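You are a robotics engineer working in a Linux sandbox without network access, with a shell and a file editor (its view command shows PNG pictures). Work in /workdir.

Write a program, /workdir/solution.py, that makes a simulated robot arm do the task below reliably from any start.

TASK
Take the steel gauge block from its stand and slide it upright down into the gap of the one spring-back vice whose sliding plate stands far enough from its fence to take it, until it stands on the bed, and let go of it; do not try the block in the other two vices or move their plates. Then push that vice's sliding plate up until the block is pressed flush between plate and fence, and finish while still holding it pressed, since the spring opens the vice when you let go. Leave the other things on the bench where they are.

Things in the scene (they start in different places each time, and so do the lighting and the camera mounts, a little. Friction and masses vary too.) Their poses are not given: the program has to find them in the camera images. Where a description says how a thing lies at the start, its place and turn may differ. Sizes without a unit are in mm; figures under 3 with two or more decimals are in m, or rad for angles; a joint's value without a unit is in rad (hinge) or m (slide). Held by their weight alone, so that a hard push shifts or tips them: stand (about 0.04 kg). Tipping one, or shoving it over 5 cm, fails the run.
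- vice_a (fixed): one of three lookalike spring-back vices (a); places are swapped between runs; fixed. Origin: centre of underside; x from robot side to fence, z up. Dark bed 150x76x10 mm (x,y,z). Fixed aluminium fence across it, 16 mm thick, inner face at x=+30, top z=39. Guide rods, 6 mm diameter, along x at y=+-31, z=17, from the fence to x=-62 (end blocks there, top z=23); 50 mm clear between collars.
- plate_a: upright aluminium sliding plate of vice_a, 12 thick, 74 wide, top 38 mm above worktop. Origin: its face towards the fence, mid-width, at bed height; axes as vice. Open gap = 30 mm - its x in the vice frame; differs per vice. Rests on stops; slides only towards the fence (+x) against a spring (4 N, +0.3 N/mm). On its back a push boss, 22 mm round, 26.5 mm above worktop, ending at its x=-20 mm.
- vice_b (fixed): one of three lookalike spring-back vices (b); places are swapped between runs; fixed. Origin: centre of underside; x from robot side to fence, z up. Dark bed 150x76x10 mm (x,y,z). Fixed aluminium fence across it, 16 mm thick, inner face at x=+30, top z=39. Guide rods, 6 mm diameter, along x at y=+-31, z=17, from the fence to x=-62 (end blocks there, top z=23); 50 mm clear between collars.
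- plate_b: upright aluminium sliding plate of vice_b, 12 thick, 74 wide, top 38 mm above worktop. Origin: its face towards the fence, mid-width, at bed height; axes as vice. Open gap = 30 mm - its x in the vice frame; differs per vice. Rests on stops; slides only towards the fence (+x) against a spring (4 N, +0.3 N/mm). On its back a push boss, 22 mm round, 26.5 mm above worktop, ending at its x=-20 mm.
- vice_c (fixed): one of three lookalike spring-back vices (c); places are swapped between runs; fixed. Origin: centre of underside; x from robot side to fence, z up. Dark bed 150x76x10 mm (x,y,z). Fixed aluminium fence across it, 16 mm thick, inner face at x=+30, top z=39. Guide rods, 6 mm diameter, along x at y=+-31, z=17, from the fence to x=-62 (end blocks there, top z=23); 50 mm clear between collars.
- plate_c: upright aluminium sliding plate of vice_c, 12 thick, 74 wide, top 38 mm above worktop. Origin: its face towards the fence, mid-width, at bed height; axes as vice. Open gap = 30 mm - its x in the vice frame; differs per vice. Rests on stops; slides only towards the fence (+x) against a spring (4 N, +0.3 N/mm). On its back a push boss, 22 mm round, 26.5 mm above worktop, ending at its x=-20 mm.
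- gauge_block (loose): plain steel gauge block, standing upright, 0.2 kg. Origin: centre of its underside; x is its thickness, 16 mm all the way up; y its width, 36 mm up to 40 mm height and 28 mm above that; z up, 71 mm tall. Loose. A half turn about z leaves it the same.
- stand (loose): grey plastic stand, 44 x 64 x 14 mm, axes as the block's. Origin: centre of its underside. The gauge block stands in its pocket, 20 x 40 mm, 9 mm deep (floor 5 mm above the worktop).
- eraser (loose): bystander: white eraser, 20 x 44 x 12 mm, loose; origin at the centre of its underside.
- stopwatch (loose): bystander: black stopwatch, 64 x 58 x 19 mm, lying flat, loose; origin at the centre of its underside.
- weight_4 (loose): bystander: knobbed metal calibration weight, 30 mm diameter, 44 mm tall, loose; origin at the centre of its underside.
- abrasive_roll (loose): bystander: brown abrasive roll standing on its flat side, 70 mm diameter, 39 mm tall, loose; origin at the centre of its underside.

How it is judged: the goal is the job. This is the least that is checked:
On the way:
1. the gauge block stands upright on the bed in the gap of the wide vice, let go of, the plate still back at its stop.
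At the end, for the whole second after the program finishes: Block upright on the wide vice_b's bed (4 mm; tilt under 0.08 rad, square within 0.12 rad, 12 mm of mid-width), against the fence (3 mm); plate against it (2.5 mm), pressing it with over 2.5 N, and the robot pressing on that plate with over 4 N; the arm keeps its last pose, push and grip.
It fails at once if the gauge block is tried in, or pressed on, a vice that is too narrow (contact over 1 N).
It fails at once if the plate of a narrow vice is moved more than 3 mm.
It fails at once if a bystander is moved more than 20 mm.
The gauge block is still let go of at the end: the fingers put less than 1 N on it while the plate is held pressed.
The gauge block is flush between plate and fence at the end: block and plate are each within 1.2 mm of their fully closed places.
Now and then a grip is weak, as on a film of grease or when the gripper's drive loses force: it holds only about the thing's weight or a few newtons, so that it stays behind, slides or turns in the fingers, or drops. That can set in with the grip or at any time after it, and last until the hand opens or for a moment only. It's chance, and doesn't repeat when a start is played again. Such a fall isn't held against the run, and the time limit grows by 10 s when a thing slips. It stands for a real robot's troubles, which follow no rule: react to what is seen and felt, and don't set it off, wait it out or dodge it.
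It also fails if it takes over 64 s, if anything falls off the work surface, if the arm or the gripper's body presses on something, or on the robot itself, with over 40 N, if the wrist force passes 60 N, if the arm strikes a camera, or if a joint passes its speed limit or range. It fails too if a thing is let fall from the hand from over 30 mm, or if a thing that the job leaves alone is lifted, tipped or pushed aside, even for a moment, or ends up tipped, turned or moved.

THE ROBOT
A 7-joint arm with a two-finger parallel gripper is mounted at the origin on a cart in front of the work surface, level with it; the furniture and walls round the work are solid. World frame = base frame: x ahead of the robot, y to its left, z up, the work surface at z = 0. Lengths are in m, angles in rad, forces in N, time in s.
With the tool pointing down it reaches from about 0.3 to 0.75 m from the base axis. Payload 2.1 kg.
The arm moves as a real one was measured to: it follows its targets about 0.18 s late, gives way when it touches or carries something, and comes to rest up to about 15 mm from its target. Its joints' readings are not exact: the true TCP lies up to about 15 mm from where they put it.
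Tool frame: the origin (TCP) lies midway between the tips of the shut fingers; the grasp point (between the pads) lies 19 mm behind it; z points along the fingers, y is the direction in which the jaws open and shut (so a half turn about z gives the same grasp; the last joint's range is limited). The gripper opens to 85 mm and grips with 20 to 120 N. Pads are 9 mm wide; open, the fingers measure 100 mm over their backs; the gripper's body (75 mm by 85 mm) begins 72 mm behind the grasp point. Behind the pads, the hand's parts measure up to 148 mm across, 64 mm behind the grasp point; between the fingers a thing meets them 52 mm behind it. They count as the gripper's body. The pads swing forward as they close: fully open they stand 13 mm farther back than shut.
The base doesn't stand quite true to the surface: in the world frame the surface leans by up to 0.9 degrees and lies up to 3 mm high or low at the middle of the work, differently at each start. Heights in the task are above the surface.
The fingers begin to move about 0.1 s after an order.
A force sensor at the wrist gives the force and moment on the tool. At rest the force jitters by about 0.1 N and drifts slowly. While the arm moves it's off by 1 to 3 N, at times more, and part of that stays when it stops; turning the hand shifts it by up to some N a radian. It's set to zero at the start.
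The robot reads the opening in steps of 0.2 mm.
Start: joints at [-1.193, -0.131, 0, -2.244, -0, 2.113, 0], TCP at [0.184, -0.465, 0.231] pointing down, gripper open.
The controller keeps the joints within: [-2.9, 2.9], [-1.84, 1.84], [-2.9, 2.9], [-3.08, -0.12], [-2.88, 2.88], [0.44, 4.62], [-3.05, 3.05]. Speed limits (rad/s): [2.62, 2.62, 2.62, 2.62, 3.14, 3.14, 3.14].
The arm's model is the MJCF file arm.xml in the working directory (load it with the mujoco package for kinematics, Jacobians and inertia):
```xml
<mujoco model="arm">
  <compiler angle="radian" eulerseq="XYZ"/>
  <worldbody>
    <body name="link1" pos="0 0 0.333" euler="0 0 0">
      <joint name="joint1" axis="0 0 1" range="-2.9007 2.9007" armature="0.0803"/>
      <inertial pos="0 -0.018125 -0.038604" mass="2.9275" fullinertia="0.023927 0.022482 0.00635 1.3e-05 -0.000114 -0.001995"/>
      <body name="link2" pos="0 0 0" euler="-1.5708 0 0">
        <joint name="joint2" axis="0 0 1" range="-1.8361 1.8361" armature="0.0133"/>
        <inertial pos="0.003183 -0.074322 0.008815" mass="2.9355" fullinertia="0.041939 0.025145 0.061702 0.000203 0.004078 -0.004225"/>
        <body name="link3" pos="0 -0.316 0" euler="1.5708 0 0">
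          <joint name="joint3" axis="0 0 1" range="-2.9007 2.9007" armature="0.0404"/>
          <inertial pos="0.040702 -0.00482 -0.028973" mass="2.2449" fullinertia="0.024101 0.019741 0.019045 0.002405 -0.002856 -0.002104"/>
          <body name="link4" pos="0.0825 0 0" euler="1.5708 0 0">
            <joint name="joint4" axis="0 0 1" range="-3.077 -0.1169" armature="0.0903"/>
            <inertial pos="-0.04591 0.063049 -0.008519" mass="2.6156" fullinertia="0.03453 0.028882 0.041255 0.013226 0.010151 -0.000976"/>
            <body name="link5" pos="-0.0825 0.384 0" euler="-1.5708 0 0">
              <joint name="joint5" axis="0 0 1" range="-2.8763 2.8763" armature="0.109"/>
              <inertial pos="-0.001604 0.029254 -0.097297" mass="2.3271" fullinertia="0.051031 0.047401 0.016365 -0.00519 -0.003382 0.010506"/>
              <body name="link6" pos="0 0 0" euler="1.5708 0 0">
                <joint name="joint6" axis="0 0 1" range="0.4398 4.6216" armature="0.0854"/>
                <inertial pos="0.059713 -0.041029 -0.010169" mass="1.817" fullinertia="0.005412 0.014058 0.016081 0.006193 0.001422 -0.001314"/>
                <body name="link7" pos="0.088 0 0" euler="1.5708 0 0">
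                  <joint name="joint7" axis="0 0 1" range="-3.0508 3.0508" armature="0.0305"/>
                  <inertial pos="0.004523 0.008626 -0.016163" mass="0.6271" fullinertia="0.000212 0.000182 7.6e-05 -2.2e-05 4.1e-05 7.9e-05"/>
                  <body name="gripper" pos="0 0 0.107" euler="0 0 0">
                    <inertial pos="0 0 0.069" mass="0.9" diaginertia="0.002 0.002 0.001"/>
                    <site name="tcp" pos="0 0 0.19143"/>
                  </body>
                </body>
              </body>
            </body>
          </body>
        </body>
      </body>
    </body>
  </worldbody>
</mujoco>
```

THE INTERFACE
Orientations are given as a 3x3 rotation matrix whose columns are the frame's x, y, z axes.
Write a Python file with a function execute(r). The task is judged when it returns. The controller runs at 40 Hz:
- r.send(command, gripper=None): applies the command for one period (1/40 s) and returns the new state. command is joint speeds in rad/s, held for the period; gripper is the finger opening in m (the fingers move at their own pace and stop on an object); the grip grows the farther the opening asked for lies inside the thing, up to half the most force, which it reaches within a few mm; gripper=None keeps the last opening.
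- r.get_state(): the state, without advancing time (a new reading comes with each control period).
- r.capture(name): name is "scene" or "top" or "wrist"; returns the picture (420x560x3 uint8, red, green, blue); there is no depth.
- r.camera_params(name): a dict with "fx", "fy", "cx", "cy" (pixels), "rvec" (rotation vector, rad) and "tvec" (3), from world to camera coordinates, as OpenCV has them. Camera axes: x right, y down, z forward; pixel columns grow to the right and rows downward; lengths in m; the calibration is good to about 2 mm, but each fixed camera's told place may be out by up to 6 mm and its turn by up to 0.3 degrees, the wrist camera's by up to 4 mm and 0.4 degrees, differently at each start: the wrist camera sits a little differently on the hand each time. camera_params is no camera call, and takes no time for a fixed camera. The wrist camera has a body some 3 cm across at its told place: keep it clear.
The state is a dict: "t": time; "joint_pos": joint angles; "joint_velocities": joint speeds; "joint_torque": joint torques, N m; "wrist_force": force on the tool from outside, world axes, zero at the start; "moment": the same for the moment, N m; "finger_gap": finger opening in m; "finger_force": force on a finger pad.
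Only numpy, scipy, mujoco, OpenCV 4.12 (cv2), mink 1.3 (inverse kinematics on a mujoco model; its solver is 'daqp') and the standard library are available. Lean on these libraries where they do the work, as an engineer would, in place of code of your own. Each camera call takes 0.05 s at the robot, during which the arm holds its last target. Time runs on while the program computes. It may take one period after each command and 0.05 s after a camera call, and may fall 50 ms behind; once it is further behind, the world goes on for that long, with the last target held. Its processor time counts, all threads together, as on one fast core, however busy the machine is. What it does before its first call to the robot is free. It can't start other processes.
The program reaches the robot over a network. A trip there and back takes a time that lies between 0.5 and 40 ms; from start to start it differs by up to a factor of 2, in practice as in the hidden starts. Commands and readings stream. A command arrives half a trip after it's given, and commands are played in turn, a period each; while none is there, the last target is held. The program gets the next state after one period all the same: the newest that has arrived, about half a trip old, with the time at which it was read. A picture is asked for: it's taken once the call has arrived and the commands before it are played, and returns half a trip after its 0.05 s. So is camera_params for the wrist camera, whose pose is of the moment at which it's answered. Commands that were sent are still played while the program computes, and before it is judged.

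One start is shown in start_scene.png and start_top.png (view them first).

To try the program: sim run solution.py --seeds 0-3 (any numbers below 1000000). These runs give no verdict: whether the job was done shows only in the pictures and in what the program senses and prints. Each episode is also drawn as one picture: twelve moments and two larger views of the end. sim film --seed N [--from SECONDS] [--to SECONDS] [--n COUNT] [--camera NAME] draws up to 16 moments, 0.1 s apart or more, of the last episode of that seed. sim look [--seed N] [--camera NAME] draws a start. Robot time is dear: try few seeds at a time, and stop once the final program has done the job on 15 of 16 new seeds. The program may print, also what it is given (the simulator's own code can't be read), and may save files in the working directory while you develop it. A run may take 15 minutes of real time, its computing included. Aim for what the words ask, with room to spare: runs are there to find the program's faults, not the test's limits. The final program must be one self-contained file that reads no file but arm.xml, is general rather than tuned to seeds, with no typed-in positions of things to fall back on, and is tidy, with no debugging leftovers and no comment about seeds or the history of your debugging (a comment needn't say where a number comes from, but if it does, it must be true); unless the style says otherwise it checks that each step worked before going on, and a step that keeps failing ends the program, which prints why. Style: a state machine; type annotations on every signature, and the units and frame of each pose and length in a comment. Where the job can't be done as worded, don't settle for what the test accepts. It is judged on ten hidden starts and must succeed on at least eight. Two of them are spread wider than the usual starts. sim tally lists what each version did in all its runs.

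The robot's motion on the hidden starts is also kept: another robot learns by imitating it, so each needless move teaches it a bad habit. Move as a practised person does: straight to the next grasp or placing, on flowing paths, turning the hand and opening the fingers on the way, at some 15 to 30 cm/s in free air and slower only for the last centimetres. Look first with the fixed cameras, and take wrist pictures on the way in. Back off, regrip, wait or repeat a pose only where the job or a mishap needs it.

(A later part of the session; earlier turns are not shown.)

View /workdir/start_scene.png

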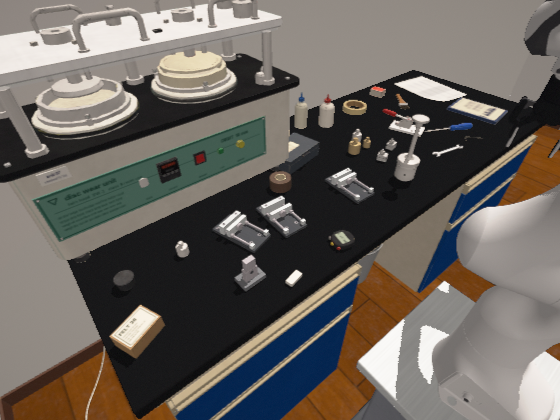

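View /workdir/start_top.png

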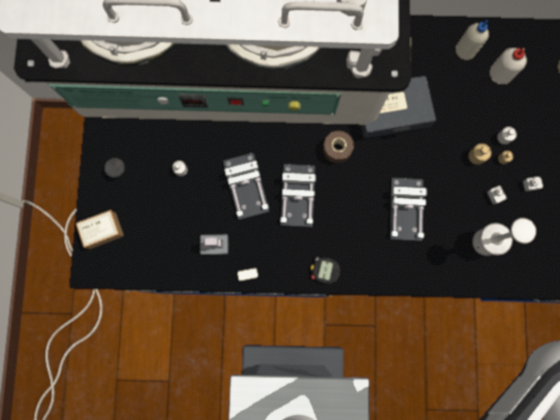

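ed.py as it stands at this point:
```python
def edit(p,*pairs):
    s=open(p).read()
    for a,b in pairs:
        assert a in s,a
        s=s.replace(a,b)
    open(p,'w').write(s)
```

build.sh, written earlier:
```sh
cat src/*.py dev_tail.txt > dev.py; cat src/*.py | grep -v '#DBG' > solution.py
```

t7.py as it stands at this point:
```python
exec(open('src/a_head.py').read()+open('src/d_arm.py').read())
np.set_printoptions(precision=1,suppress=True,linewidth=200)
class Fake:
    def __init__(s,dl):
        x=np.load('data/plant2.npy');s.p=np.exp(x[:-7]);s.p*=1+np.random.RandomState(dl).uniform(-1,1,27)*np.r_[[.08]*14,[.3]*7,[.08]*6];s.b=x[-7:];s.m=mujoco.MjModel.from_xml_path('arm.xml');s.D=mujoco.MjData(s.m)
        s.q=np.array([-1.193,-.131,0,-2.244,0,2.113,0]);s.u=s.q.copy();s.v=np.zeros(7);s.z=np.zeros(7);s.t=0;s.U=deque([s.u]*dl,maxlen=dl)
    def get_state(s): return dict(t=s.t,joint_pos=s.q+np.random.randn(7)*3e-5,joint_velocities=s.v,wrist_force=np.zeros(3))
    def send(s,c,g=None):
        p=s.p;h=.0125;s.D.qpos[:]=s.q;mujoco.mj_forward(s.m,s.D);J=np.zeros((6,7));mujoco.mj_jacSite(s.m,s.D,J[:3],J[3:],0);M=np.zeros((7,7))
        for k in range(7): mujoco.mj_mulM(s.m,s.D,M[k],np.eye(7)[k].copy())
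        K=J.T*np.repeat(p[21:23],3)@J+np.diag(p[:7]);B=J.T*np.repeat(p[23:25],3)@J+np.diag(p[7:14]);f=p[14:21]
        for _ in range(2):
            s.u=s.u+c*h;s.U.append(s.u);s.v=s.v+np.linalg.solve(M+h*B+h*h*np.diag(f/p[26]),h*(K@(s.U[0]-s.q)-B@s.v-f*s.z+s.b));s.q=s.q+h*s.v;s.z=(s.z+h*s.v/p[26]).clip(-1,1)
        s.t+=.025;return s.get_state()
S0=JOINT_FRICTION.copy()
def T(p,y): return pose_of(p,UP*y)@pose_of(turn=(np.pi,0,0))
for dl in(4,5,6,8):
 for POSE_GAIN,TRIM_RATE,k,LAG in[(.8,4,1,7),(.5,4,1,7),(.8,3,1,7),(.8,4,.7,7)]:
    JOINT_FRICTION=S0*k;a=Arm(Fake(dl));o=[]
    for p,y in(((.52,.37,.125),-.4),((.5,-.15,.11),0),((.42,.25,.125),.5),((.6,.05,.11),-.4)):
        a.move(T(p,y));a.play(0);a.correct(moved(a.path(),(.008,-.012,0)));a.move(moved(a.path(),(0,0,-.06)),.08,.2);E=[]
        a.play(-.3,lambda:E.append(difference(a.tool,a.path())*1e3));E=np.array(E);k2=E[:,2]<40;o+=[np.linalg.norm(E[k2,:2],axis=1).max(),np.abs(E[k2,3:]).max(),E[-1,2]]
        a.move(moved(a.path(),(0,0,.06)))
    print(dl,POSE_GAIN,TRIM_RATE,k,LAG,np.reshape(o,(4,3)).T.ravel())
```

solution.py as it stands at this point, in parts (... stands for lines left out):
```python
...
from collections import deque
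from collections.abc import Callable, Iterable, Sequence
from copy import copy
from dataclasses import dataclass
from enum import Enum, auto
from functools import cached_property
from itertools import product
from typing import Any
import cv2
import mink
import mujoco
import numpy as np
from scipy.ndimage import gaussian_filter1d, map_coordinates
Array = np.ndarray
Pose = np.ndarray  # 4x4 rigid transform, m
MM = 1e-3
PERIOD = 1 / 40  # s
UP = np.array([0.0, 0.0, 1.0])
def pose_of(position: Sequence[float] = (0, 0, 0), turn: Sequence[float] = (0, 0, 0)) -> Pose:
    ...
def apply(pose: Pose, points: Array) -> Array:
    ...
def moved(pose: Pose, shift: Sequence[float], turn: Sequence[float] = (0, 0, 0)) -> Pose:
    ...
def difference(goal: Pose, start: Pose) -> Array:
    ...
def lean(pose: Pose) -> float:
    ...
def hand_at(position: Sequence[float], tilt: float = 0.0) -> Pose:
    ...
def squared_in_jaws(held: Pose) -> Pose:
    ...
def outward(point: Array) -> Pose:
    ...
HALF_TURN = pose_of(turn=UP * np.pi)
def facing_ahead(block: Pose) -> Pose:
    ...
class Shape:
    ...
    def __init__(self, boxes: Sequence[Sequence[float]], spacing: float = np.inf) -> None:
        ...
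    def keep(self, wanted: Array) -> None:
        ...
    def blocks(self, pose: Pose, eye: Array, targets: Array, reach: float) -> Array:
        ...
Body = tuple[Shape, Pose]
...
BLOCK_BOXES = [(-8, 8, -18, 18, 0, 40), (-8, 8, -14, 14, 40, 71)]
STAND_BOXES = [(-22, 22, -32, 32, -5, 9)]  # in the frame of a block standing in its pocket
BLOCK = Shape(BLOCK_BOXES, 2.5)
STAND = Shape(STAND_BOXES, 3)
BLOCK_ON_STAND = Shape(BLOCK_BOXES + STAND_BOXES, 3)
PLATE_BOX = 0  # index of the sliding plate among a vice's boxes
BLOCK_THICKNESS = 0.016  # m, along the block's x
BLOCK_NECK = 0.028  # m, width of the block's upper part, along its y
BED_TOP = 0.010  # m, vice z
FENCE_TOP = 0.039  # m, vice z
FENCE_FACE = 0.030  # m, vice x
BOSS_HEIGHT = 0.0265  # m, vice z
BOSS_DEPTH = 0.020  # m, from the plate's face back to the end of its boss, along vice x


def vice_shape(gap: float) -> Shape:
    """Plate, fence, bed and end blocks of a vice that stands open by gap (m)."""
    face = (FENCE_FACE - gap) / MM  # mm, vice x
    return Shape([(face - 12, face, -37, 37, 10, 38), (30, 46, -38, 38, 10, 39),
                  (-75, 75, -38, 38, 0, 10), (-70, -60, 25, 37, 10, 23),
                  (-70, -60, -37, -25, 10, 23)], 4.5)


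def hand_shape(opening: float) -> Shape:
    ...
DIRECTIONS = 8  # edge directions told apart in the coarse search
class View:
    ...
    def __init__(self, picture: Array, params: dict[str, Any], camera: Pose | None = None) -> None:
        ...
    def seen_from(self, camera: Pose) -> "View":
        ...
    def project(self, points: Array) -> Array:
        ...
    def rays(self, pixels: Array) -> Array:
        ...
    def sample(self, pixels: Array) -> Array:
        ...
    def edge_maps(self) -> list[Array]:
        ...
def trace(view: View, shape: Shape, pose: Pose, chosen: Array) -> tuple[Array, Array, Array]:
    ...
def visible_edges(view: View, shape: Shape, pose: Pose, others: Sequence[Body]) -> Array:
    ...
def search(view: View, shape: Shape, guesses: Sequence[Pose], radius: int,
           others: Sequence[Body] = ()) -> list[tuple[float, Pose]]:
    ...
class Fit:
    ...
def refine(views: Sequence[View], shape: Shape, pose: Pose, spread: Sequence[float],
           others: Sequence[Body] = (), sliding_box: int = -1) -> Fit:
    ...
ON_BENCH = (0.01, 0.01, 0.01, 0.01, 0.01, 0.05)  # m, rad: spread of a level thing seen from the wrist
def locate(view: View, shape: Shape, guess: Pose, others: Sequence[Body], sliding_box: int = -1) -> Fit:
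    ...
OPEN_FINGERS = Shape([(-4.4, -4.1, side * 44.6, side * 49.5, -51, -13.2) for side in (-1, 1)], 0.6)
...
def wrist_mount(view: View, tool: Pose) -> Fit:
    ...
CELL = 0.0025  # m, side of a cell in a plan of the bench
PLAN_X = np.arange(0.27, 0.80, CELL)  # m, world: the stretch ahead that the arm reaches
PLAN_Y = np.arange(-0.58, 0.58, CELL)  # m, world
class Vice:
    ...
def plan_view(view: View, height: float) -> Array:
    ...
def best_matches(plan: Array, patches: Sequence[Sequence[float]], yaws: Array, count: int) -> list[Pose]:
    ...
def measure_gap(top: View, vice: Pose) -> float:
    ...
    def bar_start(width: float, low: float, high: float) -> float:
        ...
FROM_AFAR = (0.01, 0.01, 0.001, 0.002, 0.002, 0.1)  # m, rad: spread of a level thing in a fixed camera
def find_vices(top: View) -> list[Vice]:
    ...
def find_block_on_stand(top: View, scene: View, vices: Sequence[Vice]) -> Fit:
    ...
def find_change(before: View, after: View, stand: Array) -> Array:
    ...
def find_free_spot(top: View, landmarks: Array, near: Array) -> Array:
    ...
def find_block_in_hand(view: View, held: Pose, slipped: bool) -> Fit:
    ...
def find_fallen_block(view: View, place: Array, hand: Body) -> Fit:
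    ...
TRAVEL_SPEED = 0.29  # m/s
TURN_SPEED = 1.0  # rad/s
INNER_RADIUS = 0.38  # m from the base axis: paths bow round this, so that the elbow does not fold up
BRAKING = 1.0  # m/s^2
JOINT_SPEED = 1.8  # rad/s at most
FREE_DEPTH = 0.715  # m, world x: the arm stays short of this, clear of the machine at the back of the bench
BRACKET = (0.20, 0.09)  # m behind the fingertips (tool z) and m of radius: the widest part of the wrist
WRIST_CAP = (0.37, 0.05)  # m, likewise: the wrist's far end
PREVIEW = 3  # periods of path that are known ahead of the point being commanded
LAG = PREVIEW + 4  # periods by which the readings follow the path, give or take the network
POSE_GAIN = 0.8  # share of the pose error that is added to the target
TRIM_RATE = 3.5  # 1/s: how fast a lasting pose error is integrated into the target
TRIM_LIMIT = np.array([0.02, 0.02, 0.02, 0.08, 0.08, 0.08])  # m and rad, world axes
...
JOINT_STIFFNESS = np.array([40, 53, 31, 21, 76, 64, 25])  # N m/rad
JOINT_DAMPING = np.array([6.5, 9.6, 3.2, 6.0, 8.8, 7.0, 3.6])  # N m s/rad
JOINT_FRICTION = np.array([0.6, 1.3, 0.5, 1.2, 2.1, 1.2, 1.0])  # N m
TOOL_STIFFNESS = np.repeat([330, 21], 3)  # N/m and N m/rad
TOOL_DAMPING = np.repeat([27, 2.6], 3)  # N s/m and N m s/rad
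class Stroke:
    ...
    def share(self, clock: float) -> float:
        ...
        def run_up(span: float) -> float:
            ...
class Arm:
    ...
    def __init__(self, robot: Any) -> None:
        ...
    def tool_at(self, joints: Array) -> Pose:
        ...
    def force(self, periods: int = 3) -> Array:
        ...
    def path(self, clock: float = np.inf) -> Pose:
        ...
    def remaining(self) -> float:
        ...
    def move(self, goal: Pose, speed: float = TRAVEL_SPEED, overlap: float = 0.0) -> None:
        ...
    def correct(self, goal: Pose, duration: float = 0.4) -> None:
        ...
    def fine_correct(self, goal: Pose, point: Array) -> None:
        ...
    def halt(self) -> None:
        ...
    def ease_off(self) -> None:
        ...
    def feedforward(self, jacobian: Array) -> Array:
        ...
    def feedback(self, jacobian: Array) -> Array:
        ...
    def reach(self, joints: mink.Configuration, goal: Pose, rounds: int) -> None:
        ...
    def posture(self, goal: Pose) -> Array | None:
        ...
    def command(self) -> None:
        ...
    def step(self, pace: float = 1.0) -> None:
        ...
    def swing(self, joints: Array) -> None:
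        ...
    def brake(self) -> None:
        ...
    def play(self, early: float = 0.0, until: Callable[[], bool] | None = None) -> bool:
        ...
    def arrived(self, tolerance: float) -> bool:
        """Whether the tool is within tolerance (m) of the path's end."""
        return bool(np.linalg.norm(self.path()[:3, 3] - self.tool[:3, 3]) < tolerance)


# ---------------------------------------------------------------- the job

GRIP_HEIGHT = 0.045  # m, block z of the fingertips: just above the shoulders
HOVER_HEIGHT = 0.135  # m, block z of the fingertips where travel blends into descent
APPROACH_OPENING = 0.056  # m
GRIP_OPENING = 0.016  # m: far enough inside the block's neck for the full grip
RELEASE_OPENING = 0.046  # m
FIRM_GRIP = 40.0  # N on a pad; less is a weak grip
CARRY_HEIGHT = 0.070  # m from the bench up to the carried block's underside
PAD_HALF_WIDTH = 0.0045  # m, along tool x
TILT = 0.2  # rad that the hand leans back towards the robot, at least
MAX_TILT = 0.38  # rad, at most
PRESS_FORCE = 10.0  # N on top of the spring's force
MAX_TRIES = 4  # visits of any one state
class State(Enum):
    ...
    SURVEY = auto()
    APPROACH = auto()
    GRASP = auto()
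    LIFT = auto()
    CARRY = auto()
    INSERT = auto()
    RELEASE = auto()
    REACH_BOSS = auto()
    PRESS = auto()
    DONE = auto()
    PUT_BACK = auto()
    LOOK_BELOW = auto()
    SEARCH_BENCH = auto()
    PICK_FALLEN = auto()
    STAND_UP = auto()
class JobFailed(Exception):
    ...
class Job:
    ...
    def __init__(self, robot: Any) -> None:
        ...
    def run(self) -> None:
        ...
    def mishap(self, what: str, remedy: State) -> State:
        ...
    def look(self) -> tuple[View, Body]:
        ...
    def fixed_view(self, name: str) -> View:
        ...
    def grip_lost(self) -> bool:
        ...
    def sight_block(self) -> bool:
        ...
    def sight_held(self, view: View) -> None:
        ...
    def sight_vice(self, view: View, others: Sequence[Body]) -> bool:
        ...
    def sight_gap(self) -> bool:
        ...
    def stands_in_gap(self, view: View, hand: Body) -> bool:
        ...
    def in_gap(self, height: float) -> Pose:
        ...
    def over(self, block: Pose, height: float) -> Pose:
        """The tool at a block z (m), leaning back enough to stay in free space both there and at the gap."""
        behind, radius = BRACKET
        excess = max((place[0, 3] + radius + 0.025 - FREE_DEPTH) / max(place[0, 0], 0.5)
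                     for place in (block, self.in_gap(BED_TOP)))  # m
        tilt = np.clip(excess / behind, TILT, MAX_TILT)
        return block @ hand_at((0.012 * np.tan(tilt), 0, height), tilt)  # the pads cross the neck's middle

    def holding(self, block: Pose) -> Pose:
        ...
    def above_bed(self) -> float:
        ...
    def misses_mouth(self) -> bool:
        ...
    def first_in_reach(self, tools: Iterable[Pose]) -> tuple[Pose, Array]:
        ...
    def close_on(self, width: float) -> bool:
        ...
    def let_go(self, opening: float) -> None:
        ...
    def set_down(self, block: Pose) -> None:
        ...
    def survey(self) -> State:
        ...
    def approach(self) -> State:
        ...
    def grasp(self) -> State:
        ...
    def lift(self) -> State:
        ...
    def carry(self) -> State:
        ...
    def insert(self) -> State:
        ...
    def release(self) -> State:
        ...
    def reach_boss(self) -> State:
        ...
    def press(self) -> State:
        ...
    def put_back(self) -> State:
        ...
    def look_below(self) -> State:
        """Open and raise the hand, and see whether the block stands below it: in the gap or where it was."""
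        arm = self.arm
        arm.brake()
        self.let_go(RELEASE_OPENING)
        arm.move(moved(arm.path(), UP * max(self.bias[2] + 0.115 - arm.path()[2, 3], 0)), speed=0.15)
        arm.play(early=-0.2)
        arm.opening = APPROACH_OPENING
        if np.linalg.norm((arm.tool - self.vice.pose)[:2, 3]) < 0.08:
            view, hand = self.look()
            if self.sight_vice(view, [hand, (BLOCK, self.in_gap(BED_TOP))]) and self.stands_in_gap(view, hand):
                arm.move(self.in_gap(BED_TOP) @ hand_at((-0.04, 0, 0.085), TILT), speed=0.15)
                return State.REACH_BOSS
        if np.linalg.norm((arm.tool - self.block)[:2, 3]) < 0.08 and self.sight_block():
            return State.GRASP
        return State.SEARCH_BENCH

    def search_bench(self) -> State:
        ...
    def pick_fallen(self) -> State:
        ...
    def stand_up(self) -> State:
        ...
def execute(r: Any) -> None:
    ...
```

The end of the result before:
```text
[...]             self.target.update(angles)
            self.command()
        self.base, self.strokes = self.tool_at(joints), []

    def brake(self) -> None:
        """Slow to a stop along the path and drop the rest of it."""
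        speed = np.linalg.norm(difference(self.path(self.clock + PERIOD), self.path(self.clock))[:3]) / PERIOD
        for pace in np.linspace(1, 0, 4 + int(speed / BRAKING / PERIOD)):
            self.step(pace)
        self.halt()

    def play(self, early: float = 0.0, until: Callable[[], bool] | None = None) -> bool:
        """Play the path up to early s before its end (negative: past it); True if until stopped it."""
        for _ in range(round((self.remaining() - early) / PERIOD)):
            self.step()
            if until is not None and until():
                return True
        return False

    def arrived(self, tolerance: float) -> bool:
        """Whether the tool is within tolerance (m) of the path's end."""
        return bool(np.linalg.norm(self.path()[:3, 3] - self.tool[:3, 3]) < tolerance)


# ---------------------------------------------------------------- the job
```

```bash
cd /workdir; python - <<'E'
from ed import edit
edit('src/a_head.py',("\n\n\ndef vice_shape","\nSPRING_PRELOAD = 4.0  # N\nSPRING_RATE = 300.0  # N/m\n\n\ndef vice_shape"))
edit('src/e_job.py',("4 + 300 *","SPRING_PRELOAD + SPRING_RATE *"),
("GRIP_HEIGHT = 0.045","PAD_CONTACT = 0.012  # m, block z from the fingertips up to the middle of the pads' contact\nGRIP_HEIGHT = 0.045"),("0.012 * np.tan","PAD_CONTACT * np.tan"),
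("self.bias[2] + 0.115 -","self.bias[2] + CLEAR_HEIGHT -"),("APPROACH_OPENING = 0.056","CLEAR_HEIGHT = 0.115  # m from the bench up to fingertips that are clear of the standing block\nAPPROACH_OPENING = 0.056"))
E
sh build.sh; sim run solution.py --seeds 100-107 | grep -v printed
```

```text
seed 100: ran (15.02 s, 0.27 s of it while the program computed)
  peaks (forces smoothed over 0.04 s; joint_speed as a share of its limit): {'wrist_N': 17.59, 'joint_speed': 0.3}
    Done: the plate is held against the block with 17.4 N.
seed 101: ran (14.31 s, 0.25 s of it while the program computed)
  peaks (forces smoothed over 0.04 s; joint_speed as a share of its limit): {'wrist_N': 17.61, 'joint_speed': 0.36}
    Done: the plate is held against the block with 17.5 N.
seed 102: ran (15.31 s, 0.28 s of it while the program computed)
  peaks (forces smoothed over 0.04 s; joint_speed as a share of its limit): {'wrist_N': 17.45, 'joint_speed': 0.3}
    Done: the plate is held against the block with 17.6 N.
seed 103: ran (19.76 s, 0.37 s of it while the program computed)
  peaks (forces smoothed over 0.04 s; joint_speed as a share of its limit): {'wrist_N': 17.76, 'joint_speed': 0.3}
    5.4 s: the grip gave way in the lift
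    8.4 s: the grip gave way in the lift
    Done: the plate is held against the block with 17.3 N.
seed 104: ran (16.01 s, 0.28 s of it while the program computed)
  peaks (forces smoothed over 0.04 s; joint_speed as a share of its limit): {'wrist_N': 18.2, 'joint_speed': 0.34}
    Done: the plate is held against the block with 17.3 N.
seed 105: ran (16.07 s, 0.26 s of it while the program computed)
  peaks (forces smoothed over 0.04 s; joint_speed as a share of its limit): {'wrist_N': 17.17, 'joint_speed': 0.32}
    Done: the plate is held against the block with 17.4 N.
seed 106: ran (15.12 s, 0.28 s of it while the program computed)
  peaks (forces smoothed over 0.04 s; joint_speed as a share of its limit): {'wrist_N': 18.01, 'joint_speed': 0.31}
    Done: the plate is held against the block with 17.6 N.
seed 107: ran (15.92 s, 0.26 s of it while the program computed)
  peaks (forces smoothed over 0.04 s; joint_speed as a share of its limit): {'wrist_N': 18.33, 'joint_speed': 0.42}
    Done: the plate is held against the block with 17.5 N.
seed 100 drawn, picture: /workdir/pics/film_41_100.png
seed 101 drawn, picture: /workdir/pics/film_41_101.png
seed 102 drawn, picture: /workdir/pics/film_41_102.png
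seed 103 drawn, picture: /workdir/pics/film_41_103.png
seed 104 drawn, picture: /workdir/pics/film_41_104.png
seed 105 drawn, picture: /workdir/pics/film_41_105.png
seed 106 drawn, picture: /workdir/pics/film_41_106.png
seed 107 drawn, picture: /workdir/pics/film_41_107.png
8 run
```

```bash
cd /workdir; sim run solution.py --seeds 108-115 | grep -v -e printed -e drawn; sim tally; python - <<'E'
import cv2,glob,numpy as np
I=[]
for s in range(100,116):
    o=cv2.resize(cv2.imread(glob.glob(f'pics/film_*_{s}.png')[0])[790:990,760:1120],None,fx=1.38,fy=1.38,interpolation=cv2.INTER_CUBIC);cv2.putText(o,str(s),(5,265),0,.7,(0,255,255),2);I.append(o)
cv2.imwrite('m.png',np.vstack([np.hstack(I[i:i+4]) for i in range(0,16,4)]))
E
```

View /workdir/m.png

```text
seed 108: ran (15.46 s, 0.3 s of it while the program computed)
  peaks (forces smoothed over 0.04 s; joint_speed as a share of its limit): {'wrist_N': 17.71, 'joint_speed': 0.36}
    Done: the plate is held against the block with 17.6 N.
seed 109: ran (14.77 s, 0.28 s of it while the program computed)
  peaks (forces smoothed over 0.04 s; joint_speed as a share of its limit): {'wrist_N': 17.69, 'joint_speed': 0.39}
    Done: the plate is held against the block with 17.4 N.
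seed 110: ran (15.1 s, 0.27 s of it while the program computed)
  peaks (forces smoothed over 0.04 s; joint_speed as a share of its limit): {'wrist_N': 18.04, 'joint_speed': 0.38}
    Done: the plate is held against the block with 17.7 N.
seed 111: ran (14.82 s, 0.27 s of it while the program computed)
  peaks (forces smoothed over 0.04 s; joint_speed as a share of its limit): {'wrist_N': 18.05, 'joint_speed': 0.4}
    Done: the plate is held against the block with 17.5 N.
seed 112: ran (16.26 s, 0.28 s of it while the program computed)
  peaks (forces smoothed over 0.04 s; joint_speed as a share of its limit): {'wrist_N': 18.36, 'joint_speed': 0.31}
    Done: the plate is held against the block with 17.5 N.
seed 113: ran (16.63 s, 0.28 s of it while the program computed)
  peaks (forces smoothed over 0.04 s; joint_speed as a share of its limit): {'wrist_N': 18.26, 'joint_speed': 0.31}
    Done: the plate is held against the block with 17.5 N.
seed 114: ran (14.66 s, 0.25 s of it while the program computed)
  peaks (forces smoothed over 0.04 s; joint_speed as a share of its limit): {'wrist_N': 17.77, 'joint_speed': 0.45}
    Done: the plate is held against the block with 17.6 N.
seed 115: ran (15.56 s, 0.23 s of it while the program computed)
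  peaks (forces smoothed over 0.04 s; joint_speed as a share of its limit): {'wrist_N': 17.61, 'joint_speed': 0.3}
    Done: the plate is held against the block with 17.3 N.
8 run
versions 1-1: 2 runs
version 2, probe1.py: 1 runs, on seeds 1; peak wrist force 1 N, highest fall 0 mm, largest shift of a thing to be left alone 0 mm
version 3, dev.py: 2 runs, on seeds 0-1; peak wrist force 22 N, highest fall 0 mm, largest shift of a thing to be left alone 0 mm
version 4, dev.py: 6 runs, on seeds 2-7; peak wrist force 21 N, highest fall 0 mm, largest shift of a thing to be left alone 0 mm
version 5, dev.py: 4 runs, on seeds 8-11; peak wrist force 18 N, highest fall 0 mm, largest shift of a thing to be left alone 0 mm
version 6, drop_9.py: 1 runs, on seeds 9; peak wrist force 18 N, highest fall 39 mm, largest shift of a thing to be left alone 0 mm
version 7, drop_12.py: 1 runs, on seeds 12; peak wrist force 11 N, highest fall 39 mm, largest shift of a thing to be left alone 0 mm
version 8, drop_10.py: 1 runs, on seeds 10; peak wrist force 18 N, highest fall 2 mm, largest shift of a thing to be left alone 0 mm
version 9, drop_12.py: 1 runs, on seeds 12; peak wrist force 18 N, highest fall 55 mm, largest shift of a thing to be left alone 0 mm
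version 10, dev.py: 5 runs, on seeds 14,20,24-25,27; peak wrist force 40 N, highest fall 0 mm, largest shift of a thing to be left alone 0 mm
version 11, dev.py: 3 runs, on seeds 6,24-25; peak wrist force 18 N, highest fall 0 mm, largest shift of a thing to be left alone 0 mm
version 12, dev.py: 6 runs, on seeds 30-35; peak wrist force 18 N, highest fall 0 mm, largest shift of a thing to be left alone 1 mm
version 13, solution.py as it stands: 16 runs, on seeds 100-115; peak wrist force 18 N, highest fall 0 mm, largest shift of a thing to be left alone 4 mm
```

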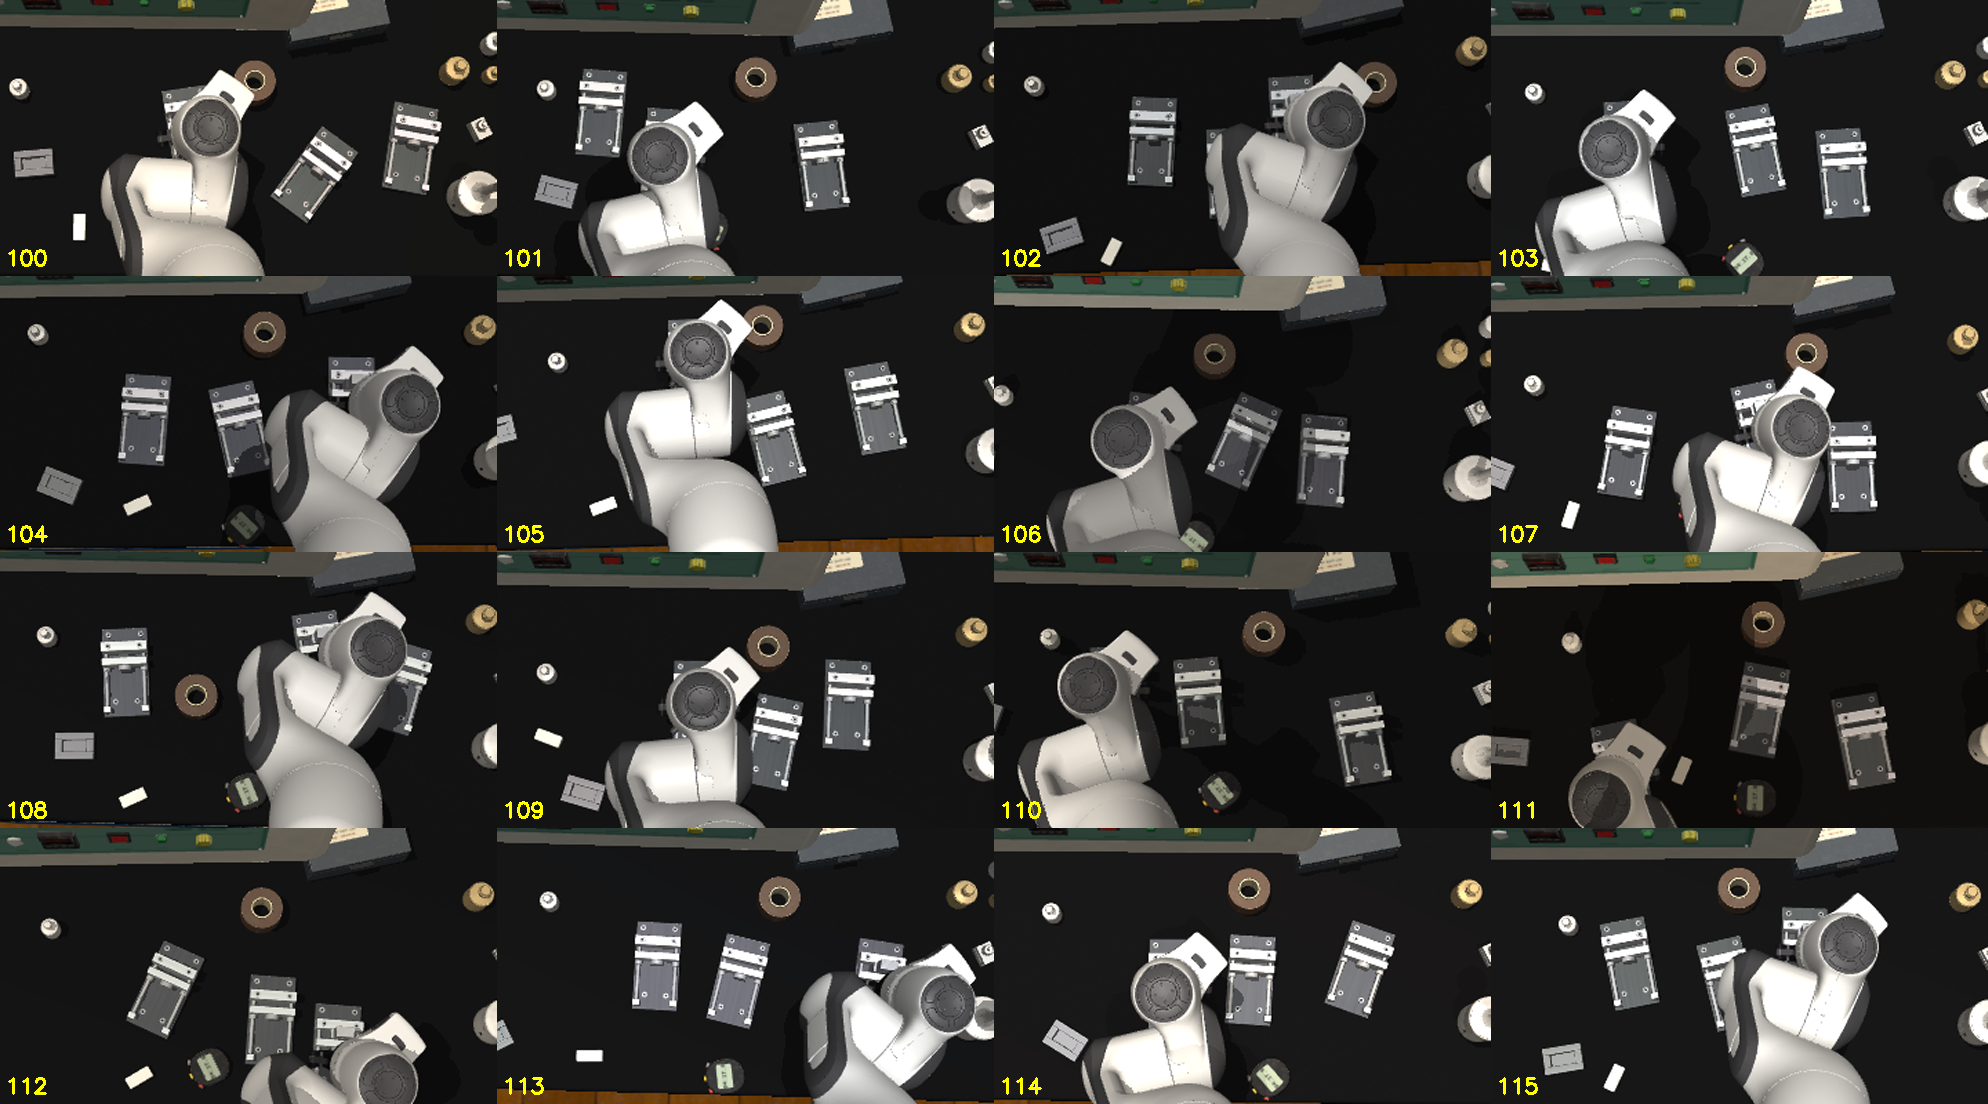

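```bash
cd /workdir; sim film --seed 103 --from 4.6 --to 11.6 --n 16 --camera wrist; cp $(ls -t pics/part_*_103.png | head -1) m.png; python - <<'E'
import cv2,glob,numpy as np,ast
t=ast.parse(open('solution.py').read())
print('unannotated',[f.name for f in ast.walk(t) if isinstance(f,ast.FunctionDef) and (f.returns is None or any(a.annotation is None and a.arg!='self' for a in f.args.args))])
E
sim film --seed 103 --from 0.1 --to 19 --n 2 --camera top; cp $(ls -t pics/part_*_103.png | head -1) m2.png
```

View /workdir/m.png

View /workdir/m2.png

```text
picture: /workdir/pics/part_1_103.png
unannotated []
picture: /workdir/pics/part_2_103.png
```

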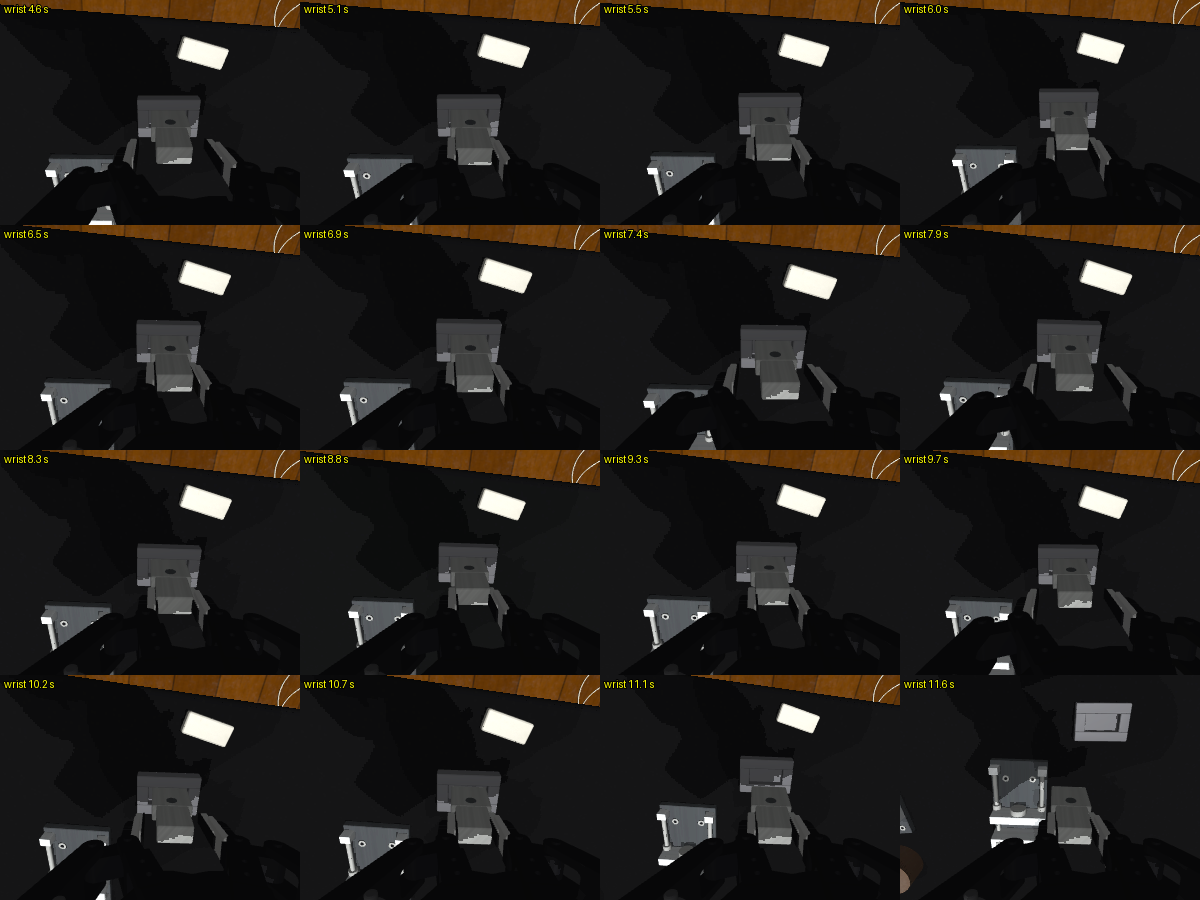

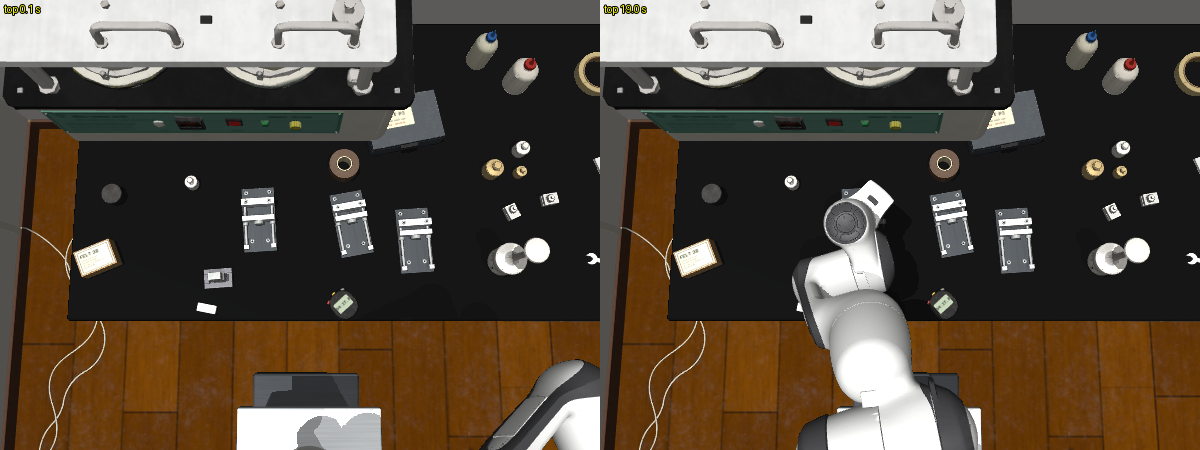

